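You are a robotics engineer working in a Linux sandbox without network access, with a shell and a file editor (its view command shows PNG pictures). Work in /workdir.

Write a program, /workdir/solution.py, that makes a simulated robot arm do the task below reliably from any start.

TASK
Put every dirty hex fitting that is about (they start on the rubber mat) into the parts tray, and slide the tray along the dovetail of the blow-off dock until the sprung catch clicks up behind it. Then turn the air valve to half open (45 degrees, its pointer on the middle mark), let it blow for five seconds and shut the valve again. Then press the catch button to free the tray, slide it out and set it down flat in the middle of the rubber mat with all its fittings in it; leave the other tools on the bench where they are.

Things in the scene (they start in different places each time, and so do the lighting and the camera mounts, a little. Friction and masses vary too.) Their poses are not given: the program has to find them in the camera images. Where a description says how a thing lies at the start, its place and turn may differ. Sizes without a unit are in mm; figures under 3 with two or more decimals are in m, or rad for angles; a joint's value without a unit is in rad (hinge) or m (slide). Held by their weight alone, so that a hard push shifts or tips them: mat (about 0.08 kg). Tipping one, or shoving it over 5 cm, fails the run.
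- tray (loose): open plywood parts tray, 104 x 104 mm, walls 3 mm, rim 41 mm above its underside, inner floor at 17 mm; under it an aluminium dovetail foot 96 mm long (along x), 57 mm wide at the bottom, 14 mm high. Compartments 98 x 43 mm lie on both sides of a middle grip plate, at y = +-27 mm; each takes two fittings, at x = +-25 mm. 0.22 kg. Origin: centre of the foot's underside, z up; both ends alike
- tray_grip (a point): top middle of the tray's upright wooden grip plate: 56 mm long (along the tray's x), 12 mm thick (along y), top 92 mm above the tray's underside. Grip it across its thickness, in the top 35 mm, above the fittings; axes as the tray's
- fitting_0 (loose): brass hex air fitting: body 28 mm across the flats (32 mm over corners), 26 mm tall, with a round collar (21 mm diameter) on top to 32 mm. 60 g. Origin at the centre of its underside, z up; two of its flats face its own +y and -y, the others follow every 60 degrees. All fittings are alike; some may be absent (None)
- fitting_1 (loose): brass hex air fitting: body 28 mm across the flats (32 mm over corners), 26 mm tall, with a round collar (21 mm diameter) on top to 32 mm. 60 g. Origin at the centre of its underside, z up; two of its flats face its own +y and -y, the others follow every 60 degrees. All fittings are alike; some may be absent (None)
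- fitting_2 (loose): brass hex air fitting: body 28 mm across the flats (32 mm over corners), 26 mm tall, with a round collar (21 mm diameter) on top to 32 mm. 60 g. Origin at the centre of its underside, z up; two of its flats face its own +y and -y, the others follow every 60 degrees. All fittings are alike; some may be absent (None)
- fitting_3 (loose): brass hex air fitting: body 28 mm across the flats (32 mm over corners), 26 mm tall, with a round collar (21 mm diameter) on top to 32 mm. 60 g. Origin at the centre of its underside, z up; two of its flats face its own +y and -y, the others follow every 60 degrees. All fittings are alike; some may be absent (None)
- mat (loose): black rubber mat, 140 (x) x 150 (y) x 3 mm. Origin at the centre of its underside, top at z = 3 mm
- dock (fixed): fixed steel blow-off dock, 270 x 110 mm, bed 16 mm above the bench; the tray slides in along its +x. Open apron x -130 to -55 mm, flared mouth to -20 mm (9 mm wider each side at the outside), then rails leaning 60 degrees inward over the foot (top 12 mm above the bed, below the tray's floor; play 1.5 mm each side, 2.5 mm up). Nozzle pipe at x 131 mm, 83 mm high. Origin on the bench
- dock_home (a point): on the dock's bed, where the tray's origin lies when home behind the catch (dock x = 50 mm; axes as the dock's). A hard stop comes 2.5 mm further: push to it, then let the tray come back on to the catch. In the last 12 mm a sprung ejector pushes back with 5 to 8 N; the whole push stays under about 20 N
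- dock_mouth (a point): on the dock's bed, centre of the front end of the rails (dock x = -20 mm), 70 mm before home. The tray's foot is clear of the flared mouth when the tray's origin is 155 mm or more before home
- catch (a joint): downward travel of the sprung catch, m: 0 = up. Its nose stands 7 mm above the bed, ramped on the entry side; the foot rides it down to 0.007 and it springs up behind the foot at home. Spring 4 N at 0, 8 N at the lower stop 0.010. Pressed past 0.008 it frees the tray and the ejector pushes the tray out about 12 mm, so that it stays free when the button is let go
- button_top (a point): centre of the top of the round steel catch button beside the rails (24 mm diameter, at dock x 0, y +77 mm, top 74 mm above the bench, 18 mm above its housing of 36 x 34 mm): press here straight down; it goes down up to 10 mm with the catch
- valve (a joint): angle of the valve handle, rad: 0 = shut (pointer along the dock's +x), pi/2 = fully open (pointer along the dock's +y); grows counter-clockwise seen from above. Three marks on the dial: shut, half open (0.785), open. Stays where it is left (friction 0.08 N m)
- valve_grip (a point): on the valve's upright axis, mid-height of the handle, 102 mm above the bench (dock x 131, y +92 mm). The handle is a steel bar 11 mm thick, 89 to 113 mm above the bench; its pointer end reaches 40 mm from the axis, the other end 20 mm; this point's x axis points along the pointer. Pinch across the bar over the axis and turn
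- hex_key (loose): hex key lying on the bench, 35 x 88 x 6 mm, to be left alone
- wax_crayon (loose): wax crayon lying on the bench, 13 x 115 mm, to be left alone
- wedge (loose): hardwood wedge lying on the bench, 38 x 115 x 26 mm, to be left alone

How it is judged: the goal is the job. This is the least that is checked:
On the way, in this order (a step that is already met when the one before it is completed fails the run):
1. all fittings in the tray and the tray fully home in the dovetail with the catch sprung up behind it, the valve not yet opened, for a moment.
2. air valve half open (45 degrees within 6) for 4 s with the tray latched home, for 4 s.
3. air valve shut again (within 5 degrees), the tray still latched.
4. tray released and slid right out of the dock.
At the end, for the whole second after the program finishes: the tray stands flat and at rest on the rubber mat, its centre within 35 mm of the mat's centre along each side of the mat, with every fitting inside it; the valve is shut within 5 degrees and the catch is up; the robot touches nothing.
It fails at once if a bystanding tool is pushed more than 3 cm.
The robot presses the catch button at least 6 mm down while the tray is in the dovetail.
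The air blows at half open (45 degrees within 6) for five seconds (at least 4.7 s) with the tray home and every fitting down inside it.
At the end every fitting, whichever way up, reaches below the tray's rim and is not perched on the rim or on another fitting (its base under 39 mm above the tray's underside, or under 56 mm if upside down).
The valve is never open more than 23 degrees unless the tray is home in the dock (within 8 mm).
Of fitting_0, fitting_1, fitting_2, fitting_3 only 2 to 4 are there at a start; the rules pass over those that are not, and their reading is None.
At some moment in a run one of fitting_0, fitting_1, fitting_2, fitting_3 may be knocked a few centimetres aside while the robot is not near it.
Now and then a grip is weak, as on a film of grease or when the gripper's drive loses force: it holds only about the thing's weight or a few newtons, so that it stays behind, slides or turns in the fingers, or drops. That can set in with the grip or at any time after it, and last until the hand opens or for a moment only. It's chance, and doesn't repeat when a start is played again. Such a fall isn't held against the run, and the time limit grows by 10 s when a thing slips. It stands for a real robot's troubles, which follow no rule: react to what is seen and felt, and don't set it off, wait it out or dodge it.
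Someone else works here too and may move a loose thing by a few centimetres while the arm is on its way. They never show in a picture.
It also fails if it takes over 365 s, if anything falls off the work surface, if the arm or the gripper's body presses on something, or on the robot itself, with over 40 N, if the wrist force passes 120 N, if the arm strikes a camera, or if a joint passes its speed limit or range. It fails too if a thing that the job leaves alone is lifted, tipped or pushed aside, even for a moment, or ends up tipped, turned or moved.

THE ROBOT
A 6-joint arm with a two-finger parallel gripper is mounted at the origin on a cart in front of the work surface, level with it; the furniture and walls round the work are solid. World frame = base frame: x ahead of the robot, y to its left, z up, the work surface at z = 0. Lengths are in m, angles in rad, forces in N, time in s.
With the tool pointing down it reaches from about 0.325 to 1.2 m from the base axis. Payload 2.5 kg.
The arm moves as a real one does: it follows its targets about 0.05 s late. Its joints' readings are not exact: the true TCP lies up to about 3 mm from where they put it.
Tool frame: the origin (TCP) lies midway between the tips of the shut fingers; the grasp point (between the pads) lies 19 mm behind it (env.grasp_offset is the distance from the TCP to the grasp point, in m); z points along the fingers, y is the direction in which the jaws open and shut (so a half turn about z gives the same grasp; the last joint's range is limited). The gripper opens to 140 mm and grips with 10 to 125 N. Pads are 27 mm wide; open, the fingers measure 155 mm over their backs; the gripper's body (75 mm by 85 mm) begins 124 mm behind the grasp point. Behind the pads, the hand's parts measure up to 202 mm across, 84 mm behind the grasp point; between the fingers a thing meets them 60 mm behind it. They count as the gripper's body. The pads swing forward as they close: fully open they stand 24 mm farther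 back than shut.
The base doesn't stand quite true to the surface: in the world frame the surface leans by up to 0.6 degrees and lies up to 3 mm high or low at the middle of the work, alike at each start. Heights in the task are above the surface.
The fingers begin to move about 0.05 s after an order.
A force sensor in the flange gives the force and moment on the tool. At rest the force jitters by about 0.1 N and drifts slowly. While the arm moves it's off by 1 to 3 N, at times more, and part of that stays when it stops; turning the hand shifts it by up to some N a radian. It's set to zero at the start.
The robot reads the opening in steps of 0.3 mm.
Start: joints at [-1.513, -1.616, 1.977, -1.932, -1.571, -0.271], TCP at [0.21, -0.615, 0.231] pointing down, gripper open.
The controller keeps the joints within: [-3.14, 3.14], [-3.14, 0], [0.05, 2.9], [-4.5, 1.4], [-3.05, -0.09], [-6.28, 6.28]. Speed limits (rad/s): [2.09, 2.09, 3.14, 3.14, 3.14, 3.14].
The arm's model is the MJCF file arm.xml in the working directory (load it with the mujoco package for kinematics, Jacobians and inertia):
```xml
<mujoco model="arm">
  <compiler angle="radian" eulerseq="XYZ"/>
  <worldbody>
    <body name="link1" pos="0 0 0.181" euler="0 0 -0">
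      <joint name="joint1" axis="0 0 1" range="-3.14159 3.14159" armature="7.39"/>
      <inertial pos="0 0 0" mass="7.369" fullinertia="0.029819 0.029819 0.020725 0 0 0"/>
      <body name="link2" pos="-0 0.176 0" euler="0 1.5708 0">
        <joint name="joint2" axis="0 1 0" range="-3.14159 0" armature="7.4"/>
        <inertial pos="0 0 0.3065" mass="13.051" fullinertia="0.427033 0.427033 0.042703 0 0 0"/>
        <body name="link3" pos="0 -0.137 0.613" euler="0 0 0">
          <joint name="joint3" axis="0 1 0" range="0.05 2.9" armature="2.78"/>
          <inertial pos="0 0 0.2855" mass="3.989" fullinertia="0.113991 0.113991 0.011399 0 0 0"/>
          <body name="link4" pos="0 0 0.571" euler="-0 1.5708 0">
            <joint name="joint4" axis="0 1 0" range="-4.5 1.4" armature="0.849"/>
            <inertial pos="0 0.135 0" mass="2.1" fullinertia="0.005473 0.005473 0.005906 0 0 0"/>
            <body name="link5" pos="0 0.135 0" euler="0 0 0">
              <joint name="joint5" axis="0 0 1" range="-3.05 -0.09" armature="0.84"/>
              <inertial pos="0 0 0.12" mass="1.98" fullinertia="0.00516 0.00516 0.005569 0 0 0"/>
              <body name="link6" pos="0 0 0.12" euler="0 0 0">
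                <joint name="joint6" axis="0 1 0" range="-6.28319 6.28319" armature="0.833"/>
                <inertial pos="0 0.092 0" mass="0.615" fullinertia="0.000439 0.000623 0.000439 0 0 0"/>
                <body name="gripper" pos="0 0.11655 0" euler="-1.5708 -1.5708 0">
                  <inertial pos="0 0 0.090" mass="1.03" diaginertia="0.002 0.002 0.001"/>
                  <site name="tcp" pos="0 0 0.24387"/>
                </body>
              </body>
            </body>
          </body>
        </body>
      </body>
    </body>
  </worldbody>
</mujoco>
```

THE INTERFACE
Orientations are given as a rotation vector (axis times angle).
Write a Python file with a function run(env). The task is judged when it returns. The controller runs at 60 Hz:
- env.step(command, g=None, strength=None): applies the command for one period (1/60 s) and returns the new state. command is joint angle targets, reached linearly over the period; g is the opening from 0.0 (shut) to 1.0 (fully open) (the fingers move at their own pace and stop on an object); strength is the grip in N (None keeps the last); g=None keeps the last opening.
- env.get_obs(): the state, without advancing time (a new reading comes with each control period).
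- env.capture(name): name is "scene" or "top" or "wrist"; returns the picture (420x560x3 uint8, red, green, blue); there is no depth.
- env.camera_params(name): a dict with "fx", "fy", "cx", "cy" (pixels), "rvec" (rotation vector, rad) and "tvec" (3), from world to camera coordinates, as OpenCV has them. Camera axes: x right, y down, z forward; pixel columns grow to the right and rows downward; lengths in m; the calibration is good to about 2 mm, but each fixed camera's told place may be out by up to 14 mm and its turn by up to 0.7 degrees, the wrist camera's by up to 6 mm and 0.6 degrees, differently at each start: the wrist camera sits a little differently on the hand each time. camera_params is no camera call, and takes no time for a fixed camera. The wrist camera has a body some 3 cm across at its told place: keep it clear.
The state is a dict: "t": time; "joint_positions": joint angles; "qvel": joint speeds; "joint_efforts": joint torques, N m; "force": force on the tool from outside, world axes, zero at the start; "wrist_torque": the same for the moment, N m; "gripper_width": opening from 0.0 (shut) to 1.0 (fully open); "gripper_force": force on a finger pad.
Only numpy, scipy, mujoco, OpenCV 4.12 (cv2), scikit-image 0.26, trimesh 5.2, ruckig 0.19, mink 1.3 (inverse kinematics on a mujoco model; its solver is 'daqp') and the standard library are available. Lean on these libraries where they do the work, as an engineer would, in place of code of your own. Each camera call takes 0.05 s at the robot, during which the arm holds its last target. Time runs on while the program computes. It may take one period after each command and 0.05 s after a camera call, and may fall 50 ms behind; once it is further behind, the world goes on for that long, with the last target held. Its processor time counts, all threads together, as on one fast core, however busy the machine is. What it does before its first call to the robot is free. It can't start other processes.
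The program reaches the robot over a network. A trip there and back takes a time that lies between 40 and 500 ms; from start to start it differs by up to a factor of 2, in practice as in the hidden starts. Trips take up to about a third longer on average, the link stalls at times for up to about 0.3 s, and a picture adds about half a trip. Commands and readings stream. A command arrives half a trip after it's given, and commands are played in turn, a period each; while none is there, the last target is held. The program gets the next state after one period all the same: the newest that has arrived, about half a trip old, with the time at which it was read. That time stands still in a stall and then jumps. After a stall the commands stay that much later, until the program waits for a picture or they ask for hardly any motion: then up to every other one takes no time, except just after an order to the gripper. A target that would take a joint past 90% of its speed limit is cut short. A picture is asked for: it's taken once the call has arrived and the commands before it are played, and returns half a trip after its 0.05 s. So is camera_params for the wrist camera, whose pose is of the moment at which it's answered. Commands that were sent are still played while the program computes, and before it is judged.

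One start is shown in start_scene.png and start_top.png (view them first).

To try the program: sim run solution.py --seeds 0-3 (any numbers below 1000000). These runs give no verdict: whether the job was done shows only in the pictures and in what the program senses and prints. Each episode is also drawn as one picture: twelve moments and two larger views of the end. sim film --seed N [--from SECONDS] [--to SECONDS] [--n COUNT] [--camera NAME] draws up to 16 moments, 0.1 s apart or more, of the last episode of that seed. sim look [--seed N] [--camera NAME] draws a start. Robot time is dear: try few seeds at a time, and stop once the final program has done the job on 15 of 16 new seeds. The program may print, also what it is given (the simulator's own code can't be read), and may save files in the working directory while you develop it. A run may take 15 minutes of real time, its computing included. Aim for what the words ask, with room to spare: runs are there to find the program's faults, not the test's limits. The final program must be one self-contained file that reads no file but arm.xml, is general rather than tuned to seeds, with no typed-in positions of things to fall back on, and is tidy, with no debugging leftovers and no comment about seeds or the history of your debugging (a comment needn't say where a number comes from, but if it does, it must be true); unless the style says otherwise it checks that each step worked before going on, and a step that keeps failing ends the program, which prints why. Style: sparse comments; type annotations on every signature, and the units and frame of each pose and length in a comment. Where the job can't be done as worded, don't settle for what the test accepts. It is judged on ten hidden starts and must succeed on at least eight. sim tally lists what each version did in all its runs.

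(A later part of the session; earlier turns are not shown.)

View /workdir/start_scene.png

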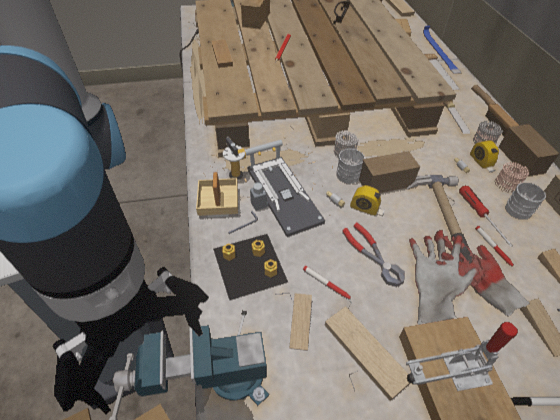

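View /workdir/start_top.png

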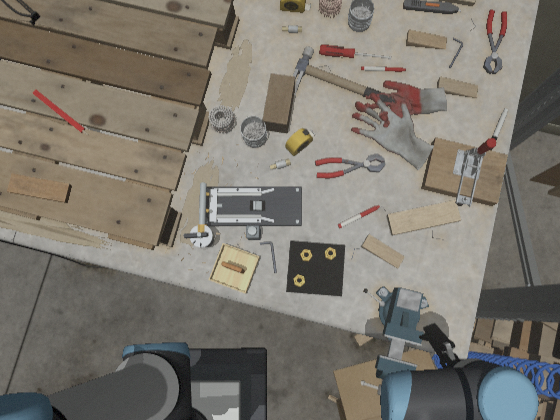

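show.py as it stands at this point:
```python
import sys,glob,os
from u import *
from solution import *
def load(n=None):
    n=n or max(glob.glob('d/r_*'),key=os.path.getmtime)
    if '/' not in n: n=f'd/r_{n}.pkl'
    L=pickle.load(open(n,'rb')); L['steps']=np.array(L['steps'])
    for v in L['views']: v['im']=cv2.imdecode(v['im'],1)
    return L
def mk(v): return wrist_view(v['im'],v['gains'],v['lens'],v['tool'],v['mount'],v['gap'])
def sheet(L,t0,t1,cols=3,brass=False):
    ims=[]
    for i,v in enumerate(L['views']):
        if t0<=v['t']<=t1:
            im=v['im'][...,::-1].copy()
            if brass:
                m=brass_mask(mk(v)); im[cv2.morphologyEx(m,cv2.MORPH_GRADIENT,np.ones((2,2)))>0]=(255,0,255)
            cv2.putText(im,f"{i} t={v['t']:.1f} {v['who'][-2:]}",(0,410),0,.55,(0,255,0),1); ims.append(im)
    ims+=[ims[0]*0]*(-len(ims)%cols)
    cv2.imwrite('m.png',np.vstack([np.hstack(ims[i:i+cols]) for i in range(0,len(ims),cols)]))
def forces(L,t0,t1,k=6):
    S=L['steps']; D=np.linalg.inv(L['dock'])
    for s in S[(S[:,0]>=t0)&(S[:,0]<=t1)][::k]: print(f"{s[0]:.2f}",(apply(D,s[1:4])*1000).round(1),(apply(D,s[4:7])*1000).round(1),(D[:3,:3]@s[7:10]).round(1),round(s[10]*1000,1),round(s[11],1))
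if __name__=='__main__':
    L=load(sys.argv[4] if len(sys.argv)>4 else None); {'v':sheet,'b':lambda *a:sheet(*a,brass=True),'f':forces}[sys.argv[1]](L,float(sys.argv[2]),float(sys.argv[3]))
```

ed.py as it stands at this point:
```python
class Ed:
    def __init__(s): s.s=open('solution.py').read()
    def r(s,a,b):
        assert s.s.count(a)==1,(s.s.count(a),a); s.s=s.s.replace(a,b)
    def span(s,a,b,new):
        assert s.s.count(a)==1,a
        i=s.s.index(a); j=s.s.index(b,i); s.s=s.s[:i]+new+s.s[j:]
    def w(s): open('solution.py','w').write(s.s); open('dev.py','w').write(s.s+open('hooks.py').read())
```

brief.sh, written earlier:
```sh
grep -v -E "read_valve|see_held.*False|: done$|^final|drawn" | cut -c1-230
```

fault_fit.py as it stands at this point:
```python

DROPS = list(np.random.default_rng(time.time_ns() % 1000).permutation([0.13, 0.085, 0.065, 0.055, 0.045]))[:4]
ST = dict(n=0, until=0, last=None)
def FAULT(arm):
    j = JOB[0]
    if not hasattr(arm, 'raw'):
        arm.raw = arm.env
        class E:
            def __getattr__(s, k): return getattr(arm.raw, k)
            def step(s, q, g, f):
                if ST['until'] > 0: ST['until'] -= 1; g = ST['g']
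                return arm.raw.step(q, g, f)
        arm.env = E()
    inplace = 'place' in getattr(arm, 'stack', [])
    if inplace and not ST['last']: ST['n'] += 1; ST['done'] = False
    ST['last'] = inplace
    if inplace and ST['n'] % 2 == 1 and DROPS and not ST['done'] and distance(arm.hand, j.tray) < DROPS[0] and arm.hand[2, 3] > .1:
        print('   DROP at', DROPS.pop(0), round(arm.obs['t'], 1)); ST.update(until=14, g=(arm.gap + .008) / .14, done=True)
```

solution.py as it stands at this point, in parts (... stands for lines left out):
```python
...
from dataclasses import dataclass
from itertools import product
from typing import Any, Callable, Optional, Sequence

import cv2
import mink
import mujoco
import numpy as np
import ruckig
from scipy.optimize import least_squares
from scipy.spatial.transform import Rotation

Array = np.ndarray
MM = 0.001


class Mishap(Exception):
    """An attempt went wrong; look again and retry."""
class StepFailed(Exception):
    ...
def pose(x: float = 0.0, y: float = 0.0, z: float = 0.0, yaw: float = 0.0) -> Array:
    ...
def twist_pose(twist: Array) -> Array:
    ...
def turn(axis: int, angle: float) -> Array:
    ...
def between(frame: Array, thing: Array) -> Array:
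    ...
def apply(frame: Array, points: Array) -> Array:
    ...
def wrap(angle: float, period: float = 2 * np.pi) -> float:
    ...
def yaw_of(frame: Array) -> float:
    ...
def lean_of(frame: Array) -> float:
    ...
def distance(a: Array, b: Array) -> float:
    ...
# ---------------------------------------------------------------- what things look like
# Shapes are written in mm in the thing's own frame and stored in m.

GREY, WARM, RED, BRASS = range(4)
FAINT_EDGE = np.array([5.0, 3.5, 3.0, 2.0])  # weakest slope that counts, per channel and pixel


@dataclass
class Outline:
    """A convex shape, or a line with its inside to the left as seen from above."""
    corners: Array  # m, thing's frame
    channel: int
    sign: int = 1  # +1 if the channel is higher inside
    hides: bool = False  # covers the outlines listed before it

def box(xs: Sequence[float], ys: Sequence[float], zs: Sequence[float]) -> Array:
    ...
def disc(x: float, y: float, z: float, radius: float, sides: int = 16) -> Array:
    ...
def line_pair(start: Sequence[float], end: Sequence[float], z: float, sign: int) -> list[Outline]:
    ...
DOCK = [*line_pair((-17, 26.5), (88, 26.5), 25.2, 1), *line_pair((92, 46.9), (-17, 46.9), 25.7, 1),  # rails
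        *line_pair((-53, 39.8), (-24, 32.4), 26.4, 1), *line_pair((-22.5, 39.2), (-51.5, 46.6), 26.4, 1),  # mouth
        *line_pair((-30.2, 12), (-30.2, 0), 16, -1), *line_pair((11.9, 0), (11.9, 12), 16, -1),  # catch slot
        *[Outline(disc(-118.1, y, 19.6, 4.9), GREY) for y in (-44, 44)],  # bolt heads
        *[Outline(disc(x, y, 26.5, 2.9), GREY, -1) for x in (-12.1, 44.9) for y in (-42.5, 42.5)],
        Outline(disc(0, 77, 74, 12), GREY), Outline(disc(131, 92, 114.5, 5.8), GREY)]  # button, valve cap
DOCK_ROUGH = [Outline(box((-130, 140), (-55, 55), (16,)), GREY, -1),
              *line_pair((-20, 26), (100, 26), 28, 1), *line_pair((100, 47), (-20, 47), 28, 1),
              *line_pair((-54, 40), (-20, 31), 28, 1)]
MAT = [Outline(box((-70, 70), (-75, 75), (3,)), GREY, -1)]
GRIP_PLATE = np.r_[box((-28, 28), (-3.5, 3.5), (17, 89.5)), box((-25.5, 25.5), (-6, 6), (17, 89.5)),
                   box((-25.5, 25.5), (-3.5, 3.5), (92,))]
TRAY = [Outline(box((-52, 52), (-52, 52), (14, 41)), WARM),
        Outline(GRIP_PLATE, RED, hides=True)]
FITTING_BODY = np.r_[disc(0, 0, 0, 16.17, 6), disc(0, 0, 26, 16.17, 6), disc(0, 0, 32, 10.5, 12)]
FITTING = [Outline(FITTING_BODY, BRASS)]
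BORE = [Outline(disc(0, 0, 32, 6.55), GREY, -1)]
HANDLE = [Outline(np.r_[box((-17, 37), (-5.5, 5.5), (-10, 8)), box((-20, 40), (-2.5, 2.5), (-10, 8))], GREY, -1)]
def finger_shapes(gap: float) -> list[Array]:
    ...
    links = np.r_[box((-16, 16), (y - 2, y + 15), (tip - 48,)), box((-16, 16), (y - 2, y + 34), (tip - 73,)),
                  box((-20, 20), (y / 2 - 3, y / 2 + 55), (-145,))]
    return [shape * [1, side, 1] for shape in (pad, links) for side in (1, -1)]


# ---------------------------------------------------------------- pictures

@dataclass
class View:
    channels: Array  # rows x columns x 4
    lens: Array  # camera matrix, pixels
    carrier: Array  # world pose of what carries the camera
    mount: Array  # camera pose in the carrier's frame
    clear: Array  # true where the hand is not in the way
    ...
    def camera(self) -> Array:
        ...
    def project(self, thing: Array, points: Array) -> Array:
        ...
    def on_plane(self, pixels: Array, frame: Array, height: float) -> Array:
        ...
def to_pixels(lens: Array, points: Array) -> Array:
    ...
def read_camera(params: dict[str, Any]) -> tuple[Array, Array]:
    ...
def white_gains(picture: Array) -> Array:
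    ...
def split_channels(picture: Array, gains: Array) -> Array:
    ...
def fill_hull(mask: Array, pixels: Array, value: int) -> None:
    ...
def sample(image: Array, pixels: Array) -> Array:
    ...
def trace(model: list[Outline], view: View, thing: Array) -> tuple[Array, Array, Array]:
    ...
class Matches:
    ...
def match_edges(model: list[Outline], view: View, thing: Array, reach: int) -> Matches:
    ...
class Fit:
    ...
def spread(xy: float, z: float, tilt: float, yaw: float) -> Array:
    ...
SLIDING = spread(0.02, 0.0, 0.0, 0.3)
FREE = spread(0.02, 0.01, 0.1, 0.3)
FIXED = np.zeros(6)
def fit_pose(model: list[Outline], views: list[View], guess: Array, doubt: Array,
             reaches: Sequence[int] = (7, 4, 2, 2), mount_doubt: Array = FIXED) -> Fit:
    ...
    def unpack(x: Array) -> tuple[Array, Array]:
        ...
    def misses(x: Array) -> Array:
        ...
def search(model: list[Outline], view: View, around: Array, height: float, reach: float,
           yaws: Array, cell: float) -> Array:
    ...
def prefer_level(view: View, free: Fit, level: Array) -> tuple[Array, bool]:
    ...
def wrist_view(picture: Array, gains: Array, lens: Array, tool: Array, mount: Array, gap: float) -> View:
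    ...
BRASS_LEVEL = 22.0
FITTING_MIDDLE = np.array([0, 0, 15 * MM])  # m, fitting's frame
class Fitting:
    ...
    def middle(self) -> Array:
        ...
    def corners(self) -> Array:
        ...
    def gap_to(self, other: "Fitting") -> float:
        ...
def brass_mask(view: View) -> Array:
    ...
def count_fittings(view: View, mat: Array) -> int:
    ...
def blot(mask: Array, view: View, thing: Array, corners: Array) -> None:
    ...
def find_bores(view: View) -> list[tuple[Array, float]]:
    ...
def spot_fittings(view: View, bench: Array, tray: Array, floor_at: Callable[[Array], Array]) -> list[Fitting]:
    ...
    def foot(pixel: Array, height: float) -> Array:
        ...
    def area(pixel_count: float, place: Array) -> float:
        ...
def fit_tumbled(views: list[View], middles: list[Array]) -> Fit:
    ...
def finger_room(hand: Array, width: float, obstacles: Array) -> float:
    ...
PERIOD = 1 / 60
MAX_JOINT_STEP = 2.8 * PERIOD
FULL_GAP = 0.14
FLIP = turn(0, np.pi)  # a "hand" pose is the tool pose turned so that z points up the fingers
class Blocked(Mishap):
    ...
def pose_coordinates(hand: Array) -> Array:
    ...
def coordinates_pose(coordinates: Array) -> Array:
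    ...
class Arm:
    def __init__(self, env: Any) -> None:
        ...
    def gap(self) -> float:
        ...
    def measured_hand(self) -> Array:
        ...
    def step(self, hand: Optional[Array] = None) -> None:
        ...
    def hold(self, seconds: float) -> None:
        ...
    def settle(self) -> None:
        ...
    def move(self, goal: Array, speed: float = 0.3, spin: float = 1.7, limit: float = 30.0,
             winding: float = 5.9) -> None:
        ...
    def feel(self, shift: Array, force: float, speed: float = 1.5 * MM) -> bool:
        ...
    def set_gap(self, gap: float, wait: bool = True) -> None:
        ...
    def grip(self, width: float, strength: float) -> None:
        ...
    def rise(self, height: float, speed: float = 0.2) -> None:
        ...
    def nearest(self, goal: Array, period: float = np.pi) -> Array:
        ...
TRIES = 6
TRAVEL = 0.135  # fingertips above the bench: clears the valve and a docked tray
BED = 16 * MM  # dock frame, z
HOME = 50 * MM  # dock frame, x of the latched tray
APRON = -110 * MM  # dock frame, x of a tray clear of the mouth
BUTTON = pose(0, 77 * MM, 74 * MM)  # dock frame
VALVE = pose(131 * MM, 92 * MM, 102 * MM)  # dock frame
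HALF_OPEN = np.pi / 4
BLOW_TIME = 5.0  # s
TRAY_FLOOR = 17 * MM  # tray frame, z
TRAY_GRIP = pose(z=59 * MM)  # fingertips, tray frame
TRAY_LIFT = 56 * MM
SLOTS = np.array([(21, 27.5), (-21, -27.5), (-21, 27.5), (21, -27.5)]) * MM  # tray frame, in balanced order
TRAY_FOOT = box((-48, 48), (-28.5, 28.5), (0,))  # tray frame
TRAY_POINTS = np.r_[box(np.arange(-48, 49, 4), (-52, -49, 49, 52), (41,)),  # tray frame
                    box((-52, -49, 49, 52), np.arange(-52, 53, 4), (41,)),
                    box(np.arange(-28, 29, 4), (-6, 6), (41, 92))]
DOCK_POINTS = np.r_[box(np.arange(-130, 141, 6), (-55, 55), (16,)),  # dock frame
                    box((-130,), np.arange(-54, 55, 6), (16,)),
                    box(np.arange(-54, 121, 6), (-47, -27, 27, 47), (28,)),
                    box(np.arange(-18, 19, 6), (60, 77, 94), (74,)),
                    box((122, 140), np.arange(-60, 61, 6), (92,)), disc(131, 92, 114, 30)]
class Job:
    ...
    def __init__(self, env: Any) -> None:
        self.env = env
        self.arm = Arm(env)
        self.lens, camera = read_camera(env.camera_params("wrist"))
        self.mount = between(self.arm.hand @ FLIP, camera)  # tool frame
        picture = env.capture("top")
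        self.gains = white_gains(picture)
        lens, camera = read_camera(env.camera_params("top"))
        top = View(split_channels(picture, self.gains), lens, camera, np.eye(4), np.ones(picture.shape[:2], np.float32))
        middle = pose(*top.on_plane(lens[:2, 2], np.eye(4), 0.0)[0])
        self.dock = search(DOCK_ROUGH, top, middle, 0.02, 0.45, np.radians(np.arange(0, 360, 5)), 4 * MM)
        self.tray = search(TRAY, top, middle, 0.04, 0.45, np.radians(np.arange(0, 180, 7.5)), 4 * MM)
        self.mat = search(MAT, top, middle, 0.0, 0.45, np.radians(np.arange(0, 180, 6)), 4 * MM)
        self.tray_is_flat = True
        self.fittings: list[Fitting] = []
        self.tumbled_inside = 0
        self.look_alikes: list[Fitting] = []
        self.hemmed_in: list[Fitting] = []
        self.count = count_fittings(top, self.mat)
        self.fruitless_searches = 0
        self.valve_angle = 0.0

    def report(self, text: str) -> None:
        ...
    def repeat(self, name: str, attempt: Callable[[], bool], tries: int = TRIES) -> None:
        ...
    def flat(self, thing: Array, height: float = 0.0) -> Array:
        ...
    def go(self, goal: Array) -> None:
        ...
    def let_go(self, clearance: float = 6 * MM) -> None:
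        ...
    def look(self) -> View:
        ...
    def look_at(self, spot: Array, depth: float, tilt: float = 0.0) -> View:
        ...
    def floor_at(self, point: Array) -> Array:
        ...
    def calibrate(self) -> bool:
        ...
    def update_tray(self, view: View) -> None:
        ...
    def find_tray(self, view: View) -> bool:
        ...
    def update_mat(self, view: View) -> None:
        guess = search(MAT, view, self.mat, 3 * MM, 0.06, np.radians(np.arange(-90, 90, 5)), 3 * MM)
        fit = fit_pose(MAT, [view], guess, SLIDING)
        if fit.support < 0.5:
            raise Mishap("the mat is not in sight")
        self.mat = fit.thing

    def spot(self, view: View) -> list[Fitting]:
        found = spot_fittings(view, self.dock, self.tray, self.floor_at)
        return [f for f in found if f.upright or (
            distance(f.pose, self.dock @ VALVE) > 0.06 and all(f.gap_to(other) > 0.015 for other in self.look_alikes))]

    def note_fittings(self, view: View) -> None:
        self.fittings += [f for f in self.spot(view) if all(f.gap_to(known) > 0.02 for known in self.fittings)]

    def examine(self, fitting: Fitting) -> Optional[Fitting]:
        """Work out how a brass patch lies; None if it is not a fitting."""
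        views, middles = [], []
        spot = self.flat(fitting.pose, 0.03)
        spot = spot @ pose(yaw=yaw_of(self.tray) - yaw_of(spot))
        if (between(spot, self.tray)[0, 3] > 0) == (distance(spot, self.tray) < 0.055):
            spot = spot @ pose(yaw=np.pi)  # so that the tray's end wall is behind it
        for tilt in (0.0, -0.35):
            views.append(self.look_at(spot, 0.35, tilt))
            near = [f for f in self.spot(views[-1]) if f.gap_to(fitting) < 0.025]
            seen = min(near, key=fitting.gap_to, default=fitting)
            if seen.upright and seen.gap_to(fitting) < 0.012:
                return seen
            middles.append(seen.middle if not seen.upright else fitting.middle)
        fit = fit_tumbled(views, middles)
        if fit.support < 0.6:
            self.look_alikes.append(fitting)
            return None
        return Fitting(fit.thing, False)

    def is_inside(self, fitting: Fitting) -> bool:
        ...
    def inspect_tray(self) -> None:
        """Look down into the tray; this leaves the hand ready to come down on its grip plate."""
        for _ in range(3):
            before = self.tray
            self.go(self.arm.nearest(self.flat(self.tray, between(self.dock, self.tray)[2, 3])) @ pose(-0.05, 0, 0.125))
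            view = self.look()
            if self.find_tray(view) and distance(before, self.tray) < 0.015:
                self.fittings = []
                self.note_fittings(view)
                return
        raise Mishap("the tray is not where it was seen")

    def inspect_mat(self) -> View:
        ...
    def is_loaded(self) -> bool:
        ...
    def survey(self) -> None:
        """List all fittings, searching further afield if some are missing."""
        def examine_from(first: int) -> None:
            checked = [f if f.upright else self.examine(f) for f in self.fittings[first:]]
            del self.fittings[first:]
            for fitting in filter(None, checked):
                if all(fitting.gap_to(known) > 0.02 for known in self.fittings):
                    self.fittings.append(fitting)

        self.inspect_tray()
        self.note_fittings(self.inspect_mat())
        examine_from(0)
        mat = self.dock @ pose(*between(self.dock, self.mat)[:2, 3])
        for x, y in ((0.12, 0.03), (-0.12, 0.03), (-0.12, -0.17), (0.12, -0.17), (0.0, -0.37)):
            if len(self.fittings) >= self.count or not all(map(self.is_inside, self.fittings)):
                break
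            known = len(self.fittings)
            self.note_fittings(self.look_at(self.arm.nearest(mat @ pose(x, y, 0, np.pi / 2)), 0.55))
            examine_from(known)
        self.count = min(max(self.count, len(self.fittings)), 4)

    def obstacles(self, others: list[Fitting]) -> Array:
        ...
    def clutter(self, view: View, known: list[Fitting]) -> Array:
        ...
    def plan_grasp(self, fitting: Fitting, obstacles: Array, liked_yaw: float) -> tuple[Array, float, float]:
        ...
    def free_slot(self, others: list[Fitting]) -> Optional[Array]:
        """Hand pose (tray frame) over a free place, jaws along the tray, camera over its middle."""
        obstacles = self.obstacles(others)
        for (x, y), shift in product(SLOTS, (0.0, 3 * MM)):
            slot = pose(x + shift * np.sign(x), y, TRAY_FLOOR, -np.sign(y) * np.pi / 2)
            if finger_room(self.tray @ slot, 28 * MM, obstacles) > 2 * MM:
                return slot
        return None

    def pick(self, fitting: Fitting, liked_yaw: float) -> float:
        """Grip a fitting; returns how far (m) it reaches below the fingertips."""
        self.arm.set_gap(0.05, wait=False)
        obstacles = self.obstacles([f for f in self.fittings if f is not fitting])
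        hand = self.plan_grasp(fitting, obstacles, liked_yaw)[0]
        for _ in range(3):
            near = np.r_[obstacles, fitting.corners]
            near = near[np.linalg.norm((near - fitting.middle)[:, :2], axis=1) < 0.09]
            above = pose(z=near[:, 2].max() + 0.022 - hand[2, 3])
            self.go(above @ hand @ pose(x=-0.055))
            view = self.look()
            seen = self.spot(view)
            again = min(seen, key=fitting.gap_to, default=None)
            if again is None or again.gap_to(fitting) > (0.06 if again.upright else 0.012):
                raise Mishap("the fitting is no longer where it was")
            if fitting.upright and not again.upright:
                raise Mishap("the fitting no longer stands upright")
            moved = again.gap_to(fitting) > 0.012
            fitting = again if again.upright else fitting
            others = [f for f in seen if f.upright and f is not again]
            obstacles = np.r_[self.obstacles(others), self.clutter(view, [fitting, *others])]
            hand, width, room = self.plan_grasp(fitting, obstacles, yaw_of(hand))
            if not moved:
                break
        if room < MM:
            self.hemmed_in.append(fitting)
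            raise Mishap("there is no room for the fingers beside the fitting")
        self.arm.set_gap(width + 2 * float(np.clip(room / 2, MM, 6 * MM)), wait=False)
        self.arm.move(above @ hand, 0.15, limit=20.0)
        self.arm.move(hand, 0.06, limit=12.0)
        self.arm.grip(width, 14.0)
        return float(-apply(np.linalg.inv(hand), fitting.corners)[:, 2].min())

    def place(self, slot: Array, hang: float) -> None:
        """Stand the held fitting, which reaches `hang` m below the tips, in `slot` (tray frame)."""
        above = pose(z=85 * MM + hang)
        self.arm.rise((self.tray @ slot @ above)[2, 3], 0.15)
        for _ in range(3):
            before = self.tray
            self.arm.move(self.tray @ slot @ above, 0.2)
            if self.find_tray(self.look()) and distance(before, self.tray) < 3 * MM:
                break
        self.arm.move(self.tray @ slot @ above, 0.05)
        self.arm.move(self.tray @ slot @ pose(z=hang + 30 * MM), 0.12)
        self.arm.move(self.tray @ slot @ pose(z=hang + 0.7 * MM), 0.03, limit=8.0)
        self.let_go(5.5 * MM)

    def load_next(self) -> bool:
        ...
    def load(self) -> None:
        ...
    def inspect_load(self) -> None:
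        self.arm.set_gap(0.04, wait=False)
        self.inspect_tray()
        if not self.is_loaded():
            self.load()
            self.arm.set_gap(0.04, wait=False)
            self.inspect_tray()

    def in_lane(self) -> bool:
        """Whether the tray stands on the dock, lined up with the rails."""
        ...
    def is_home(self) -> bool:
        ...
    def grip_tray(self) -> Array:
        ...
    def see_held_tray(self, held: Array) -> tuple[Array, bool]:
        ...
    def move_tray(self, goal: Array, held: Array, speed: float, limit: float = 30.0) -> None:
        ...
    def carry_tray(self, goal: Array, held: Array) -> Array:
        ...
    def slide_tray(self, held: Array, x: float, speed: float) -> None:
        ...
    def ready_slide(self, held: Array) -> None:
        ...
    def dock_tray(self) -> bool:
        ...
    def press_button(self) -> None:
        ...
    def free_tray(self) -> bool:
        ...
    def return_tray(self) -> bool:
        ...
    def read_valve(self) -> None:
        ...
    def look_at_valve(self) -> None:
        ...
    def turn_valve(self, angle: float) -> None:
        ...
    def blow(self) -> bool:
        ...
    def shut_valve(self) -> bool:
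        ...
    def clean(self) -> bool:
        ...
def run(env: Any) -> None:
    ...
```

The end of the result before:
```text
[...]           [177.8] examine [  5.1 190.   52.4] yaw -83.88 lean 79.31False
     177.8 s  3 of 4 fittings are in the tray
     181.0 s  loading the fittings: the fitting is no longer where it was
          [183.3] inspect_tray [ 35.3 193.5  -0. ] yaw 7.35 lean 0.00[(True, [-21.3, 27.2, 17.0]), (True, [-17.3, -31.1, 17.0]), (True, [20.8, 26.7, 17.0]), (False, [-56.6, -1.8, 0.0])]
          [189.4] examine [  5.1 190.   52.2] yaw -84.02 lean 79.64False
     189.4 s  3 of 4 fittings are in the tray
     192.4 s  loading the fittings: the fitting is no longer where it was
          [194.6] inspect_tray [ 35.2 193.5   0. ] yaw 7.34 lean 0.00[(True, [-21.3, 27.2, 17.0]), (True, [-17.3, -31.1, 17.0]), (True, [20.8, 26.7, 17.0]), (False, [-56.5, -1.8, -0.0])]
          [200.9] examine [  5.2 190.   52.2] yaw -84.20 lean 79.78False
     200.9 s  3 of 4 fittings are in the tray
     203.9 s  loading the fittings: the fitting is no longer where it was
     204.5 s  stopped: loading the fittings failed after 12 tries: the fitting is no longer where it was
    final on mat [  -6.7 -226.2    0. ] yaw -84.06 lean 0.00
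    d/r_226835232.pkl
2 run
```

```bash
cd /workdir; python show.py b 115 137 226835232
```

View /workdir/m.png

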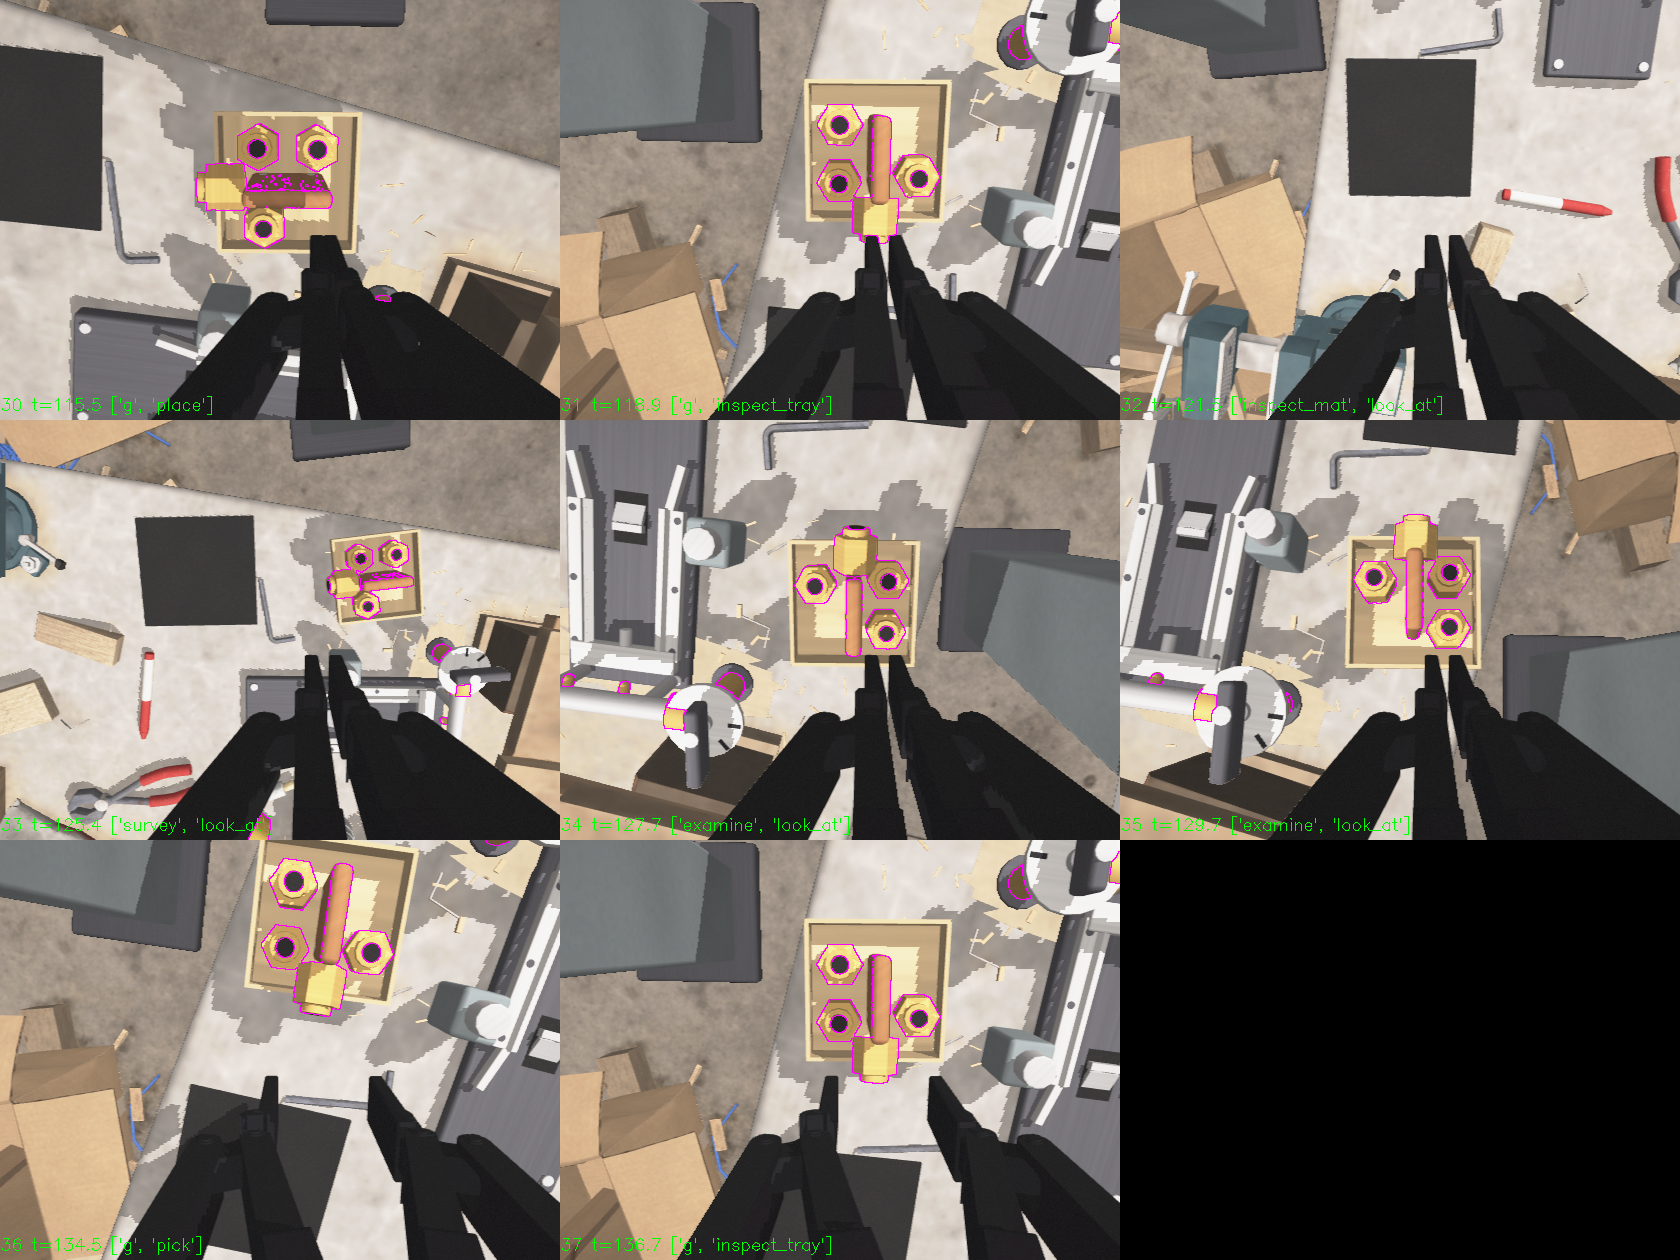

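```bash
cd /workdir; python - <<'E'
from ed import Ed
e=Ed()
e.r("@dataclass\nclass Fitting:","@dataclass(eq=False)\nclass Fitting:")
e.r("        self.tumbled_inside = 0\n","        self.tumbled: list[Fitting] = []\n        self.tumbled_inside = 0\n")
e.span("    def spot(self","    def note_fittings",'''    def spot(self, view: View) -> list[Fitting]:
        """Fittings in the view; a tumbled one that has been examined and not moved since is returned as is."""
        def overlap(a: Fitting, b: Fitting) -> bool:
            return np.linalg.norm(view.project(a.pose, FITTING_MIDDLE[None]) - view.project(b.pose, FITTING_MIDDLE[None])) < 12

        found = [f for f in spot_fittings(view, self.dock, self.tray, self.floor_at) if f.upright or (
            distance(f.pose, self.dock @ VALVE) > 0.06 and all(f.gap_to(other) > 0.015 for other in self.look_alikes))]
        for known in self.tumbled:
            fit = fit_pose(FITTING, [view], known.pose, spread(0.5 * MM, 0.5 * MM, 0.0, 0.0), (2,))
            if fit.support > 0.55 and fit.in_sight > 20 and not any(f.upright and overlap(f, known) for f in found):
                found = [f for f in found if not overlap(f, known)] + [known]
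        return found

''')
e.r("if f.gap_to(fitting) < 0.025]","if f.gap_to(fitting) < 0.035]")
e.r('''        return Fitting(fit.thing, False)

''','''        self.tumbled.append(Fitting(fit.thing, False))
        return self.tumbled[-1]

''')
e.r('''            near = [f for f in self.spot(views[-1]) if f.gap_to(fitting) < 0.035]
            seen = min(near, key=fitting.gap_to, default=fitting)
            if seen.upright and seen.gap_to(fitting) < 0.012:
                return seen
            middles.append(seen.middle if not seen.upright else fitting.middle)
''','''            near = [f for f in self.spot(views[-1]) if f.gap_to(fitting) < (0.012 if f.upright else 0.04)]
            seen = min(near, key=fitting.gap_to, default=fitting)
            if seen.upright:
                return seen
            middles.append(seen.middle)
''')
e.r("checked = [f if f.upright else self.examine(f)","checked = [f if f.upright or f in self.tumbled else self.examine(f)")
e.span("            if again is None or again.gap_to(fitting) >","            others = [f for f in seen",'''            if again is None or not (again is fitting or again.upright and again.gap_to(fitting) < 0.06):
                self.tumbled = [f for f in self.tumbled if f is not fitting]
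                raise Mishap("the fitting no longer lies as it did")
            moved = again.gap_to(fitting) > 0.012
            fitting = again
''')
e.r("            others = [f for f in seen if f.upright and f is not again]","            others = [f for f in seen if f is not fitting and (f.upright or f in self.tumbled)]")
e.r("        self.arm.grip(width, 14.0)\n","        self.tumbled = [f for f in self.tumbled if f is not fitting]\n        self.arm.grip(width, 14.0)\n")
e.r('''        self.arm.set_gap(0.04, wait=False)
        self.inspect_tray()
        if not self.is_loaded():
            self.load()
            self.arm.set_gap(0.04, wait=False)
''','''        self.inspect_tray()
        if not self.is_loaded():
            self.load()
''')
e.r('''on its grip plate."""
''','''on its grip plate."""
        self.arm.set_gap(0.04, wait=False)
''')
e.r("SLOTS = np.array([(21, 27.5), (-21, -27.5), (-21, 27.5), (21, -27.5)]) * MM  # tray frame, in balanced order","SLOTS = np.array([(21, 27.5), (21, -27.5), (-21, -27.5), (-21, 27.5)]) * MM  # tray frame")
e.r('''        for (x, y), shift in product(SLOTS, (0.0, 3 * MM)):''','''        far_end_first = -SLOTS * np.sign(between(self.tray, self.mat)[0, 3])
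        for (x, y), shift in product(far_end_first, (0.0, 3 * MM)):''')
e.span("    def place(self","        self.arm.move(self.tray @ slot @ pose(z=hang + 0.7",'''    def approach_slot(self, slot: Array, hang: float) -> Array:
        """Carry the fitting to above `slot`: low and in over the tray's end if nothing is in the
        way, else over the grip plate. Returns the hand's pose there, in the tray's frame."""
        start = between(self.tray, self.arm.hand)
        hover = pose(y=6 * MM * np.sign(slot[1, 3]), z=41 * MM + hang) @ slot
        entry = pose(x=0.09 * np.sign(start[0, 3]) - slot[0, 3]) @ hover
        path = apply(self.tray, np.linspace(start[:3, 3], entry[:3, 3], 40))
        tall = apply(self.dock, DOCK_POINTS[DOCK_POINTS[:, 2] > 0.04])
        if abs(start[0, 3]) < 0.09 or cdist(path[:, :2], tall[:, :2]).min() < 0.04 or not self.tray_is_flat:
            entry = hover = pose(z=85 * MM + hang) @ slot
        self.arm.rise((self.tray @ entry)[2, 3], 0.12)
        self.arm.move(self.tray @ entry, 0.15)
        self.arm.move(self.tray @ hover, 0.12)
        return hover

    def place(self, slot: Array, hang: float) -> None:
        """Stand the held fitting, which reaches `hang` m below the tips, in `slot` (tray frame)."""
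        hover = self.approach_slot(slot, hang)
        for _ in range(3):
            before = self.tray
            if self.find_tray(self.look()) and distance(before, self.tray) < 3 * MM:
                break
            self.go(self.tray @ hover)
        else:
            raise Mishap("the tray does not stay put")
        self.arm.move(self.tray @ slot @ pose(z=hover[2, 3] - slot[2, 3]), 0.05)
        self.arm.move(self.tray @ slot @ pose(z=hang + 30 * MM), 0.1)
''')
e.r("from scipy.spatial.transform import Rotation\n","from scipy.spatial.distance import cdist\n")
e.w()
E
sed -i 's/arm.hand\[2, 3\] > .1/arm.hand[2, 3] > .06/; s/\[:4\]/[:3]/; s/0.13, 0.085, 0.065, 0.055, 0.045/0.12, 0.075, 0.062, 0.055, 0.045/' fault_fit.py; cat dev.py fault_fit.py > devf.py; sim run devf.py --seeds 11-12 | sh brief.sh | grep -v -E "feel|grip 10"; sim run dev.py --seeds 5 | sh brief.sh | grep -v -E "feel|grip|inspect"
```

```text
seed 11: ran (169.64 s, 11.01 s of it while the program computed)
  peaks (forces smoothed over 0.04 s; joint_speed as a share of its limit): {'wrist_N': 7.66, 'joint_speed': 0.75}; upsets: ['fitting_2 knocked at 30.7 s']
  printed:
          [10.9] calibrate [ 628.2 -172.1   -0.1] yaw 83.21 lean 0.35 lag 0.00
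          [13.5] inspect_tray [ 35.1 194.3   0. ] yaw 7.27 lean 0.00[]
      15.9 s  0 of 4 fittings are in the tray
          [22.0] grip 27.3 16.0 lag 0.39
       DROP at 0.075 24.9
      25.6 s  loading the fittings: the load slipped out of the fingers
          [29.3] inspect_tray [ 35.2 194.4   0. ] yaw 7.00 lean 0.00[(False, [-14.2, 30.4, 17.0])]
          [35.4] examine [  5.7 211.1  30.7] yaw 97.56 lean 89.75False
      35.4 s  1 of 4 fittings are in the tray
          [42.0] grip 27.3 16.2 lag 0.27
          [54.4] inspect_tray [ 35.6 193.    0. ] yaw 7.62 lean 0.00[(True, [21.3, -27.8, 17.0]), (False, [-27.2, 21.9, 30.7])]
      56.7 s  2 of 4 fittings are in the tray
          [64.5] grip 27.3 15.9 lag 0.41
      65.2 s  loading the fittings: the load slipped out of the fingers
          [71.0] inspect_tray [ 35.8 193.    0. ] yaw 7.63 lean 0.00[(True, [21.1, -27.8, 17.0]), (False, [-27.4, 21.9, 30.7])]
      73.5 s  2 of 4 fittings are in the tray
          [81.1] grip 27.3 15.8 lag 0.39
          [93.5] inspect_tray [ 35.6 193.1   0. ] yaw 7.47 lean 0.00[(True, [-20.7, -27.7, 17.0]), (True, [21.3, -27.8, 17.0]), (False, [-27.3, 21.7, 30.7])]
      96.0 s  3 of 4 fittings are in the tray
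          [102.3] grip 31.3 15.6 lag 0.42
       DROP at 0.055 102.8
     103.4 s  loading the fittings: the load slipped out of the fingers
          [106.9] inspect_tray [ 35.6 192.9   0. ] yaw 7.79 lean 0.00[(True, [-20.9, -27.4, 17.0]), (True, [21.1, -27.6, 17.0]), (False, [-5.8, 21.5, 17.0])]
          [114.4] examine [ 12.6 210.9  33.2] yaw 96.33 lean 89.95False
     114.4 s  3 of 4 fittings are in the tray
     117.8 s  loading the fittings: there is no room for the fingers beside the fitting
          [120.7] inspect_tray [ 35.7 192.9   0. ] yaw 7.71 lean 0.00[(True, [-21.0, -27.5, 17.0]), (True, [21.1, -27.6, 17.0]), (False, [-20.5, 20.9, 33.2])]
     123.2 s  3 of 4 fittings are in the tray
     125.9 s  loading the fittings: there is no room for the fingers beside the fitting
          [128.9] inspect_tray [ 35.7 193.1   0. ] yaw 7.84 lean 0.00[(True, [21.3, -27.3, 17.0]), (True, [-20.8, -27.0, 17.0]), (False, [-20.5, 20.8, 33.2])]
     131.3 s  3 of 4 fittings are in the tray
     134.0 s  loading the fittings: there is no room for the fingers beside the fitting
          [137.0] inspect_tray [ 35.8 192.9   0. ] yaw 7.80 lean 0.00[(True, [-21.0, -27.4, 17.0]), (True, [21.1, -27.7, 17.0]), (False, [-20.5, 20.9, 33.2])]
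     139.6 s  3 of 4 fittings are in the tray
     142.3 s  loading the fittings: there is no room for the fingers beside the fitting
          [145.3] inspect_tray [ 35.7 192.9   0. ] yaw 7.82 lean 0.00[(True, [-21.0, -27.4, 17.0]), (True, [21.1, -27.7, 17.0]), (False, [-20.4, 21.0, 33.2])]
     147.7 s  3 of 4 fittings are in the tray
     150.4 s  loading the fittings: there is no room for the fingers beside the fitting
          [153.4] inspect_tray [ 35.8 193.    0. ] yaw 7.72 lean 0.00[(True, [-21.0, -27.5, 17.0]), (True, [21.1, -27.6, 17.0]), (False, [-20.5, 20.9, 33.2])]
     155.9 s  3 of 4 fittings are in the tray
     158.8 s  loading the fittings: there is no room for the fingers beside the fitting
          [161.8] inspect_tray [ 35.7 192.9   0. ] yaw 7.83 lean 0.00[(True, [-21.0, -27.4, 17.0]), (True, [21.1, -27.7, 17.0]), (False, [-20.5, 21.0, 33.2])]
     164.2 s  3 of 4 fittings are in the tray
     167.0 s  loading the fittings: there is no room for the fingers beside the fitting
     167.6 s  stopped: loading the fittings failed after 12 tries: there is no room for the fingers beside the fitting
    final on mat [  -7.3 -226.5   -0. ] yaw -83.58 lean 0.00
    d/r_227650812.pkl
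seed 12: ran (136.13 s, 5.89 s of it while the program computed)
  peaks (forces smoothed over 0.04 s; joint_speed as a share of its limit): {'wrist_N': 20.83, 'joint_speed': 0.58}; upsets: ['fitting_0 knocked at 13.1 s']
  printed:
          [11.7] calibrate [ 631.9 -154.2   -0.1] yaw 85.50 lean 0.41 lag 0.00
          [14.0] inspect_tray [ 16.8 188.2  -0. ] yaw 6.96 lean 0.00[]
      16.4 s  0 of 2 fittings are in the tray
          [22.1] grip 27.3 16.0 lag 0.29
       DROP at 0.055 24.7
      25.3 s  loading the fittings: the load slipped out of the fingers
          [29.0] inspect_tray [ 16.5 188.4   0. ] yaw 6.54 lean 0.00[(True, [-27.4, 28.5, 17.0])]
      31.2 s  1 of 2 fittings are in the tray
          [37.0] grip 27.3 15.9 lag 0.52
          [47.7] inspect_tray [ 16.5 188.3   0. ] yaw 6.56 lean 0.00[(True, [21.2, 27.4, 17.0]), (True, [-27.3, 28.5, 17.0])]
      50.1 s  2 of 2 fittings are in the tray
          [52.4] inspect_tray [ 16.5 188.4  -0. ] yaw 6.56 lean 0.00[(True, [21.2, 27.4, 17.0]), (True, [-27.3, 28.4, 17.0])]
          [79.8] inspect_tray [49.7 -0.3 16. ] yaw 179.83 lean 0.00[(True, [-20.7, -26.3, 17.0]), (True, [26.4, -27.6, 17.0])]
          [85.3] grip 8.8 42.2 lag 0.30
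      87.8 s  blowing at 45.7 degrees
      96.0 s  the valve stands at 0.8 degrees
          [97.6] inspect_tray [49.8 -0.1 16. ] yaw 179.86 lean 0.00[(True, [26.6, -27.3, 17.0]), (True, [-20.6, -26.1, 17.0])]
          [110.2] inspect_tray [ 7.4 -0.8 19.2] yaw 178.76 lean 2.12[(True, [8.8, -27.6, 17.0]), (True, [-31.1, -26.6, 17.0])]
          [114.5] inspect_tray [ 7.5 -0.9 19.2] yaw 178.76 lean 2.08[(True, [8.8, -27.6, 17.0]), (True, [-31.1, -26.6, 17.0])]
          [133.7] inspect_tray [-195.6  169.3    3. ] yaw -0.51 lean 0.00[(True, [-8.9, 27.2, 17.0]), (True, [30.9, 26.2, 17.0])]
    final on mat [ 0.3 -0.   3. ] yaw -89.68 lean 0.00
    d/r_227570419.pkl
2 run
seed 5: ran (181.47 s, 6.3 s of it while the program computed)
  peaks (forces smoothed over 0.04 s; joint_speed as a share of its limit): {'wrist_N': 32.0, 'joint_speed': 0.6}; upsets: ['fitting_3 knocked at 58.1 s']
  printed:
          [12.3] calibrate [ 648.5 -159.8    0.1] yaw 86.81 lean 0.36 lag 0.00
      17.8 s  0 of 2 fittings are in the tray
      37.9 s  1 of 2 fittings are in the tray
      59.3 s  2 of 2 fittings are in the tray
      99.6 s  blowing at 44.9 degrees
     108.1 s  the valve stands at 0.5 degrees
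     134.6 s  setting the tray on the mat: the load slipped out of the fingers
     147.8 s  setting the tray on the mat: the load slipped out of the fingers
    final on mat [-0.4  0.2  5.7] yaw -90.00 lean 0.97
    d/r_228175708.pkl
1 run
```

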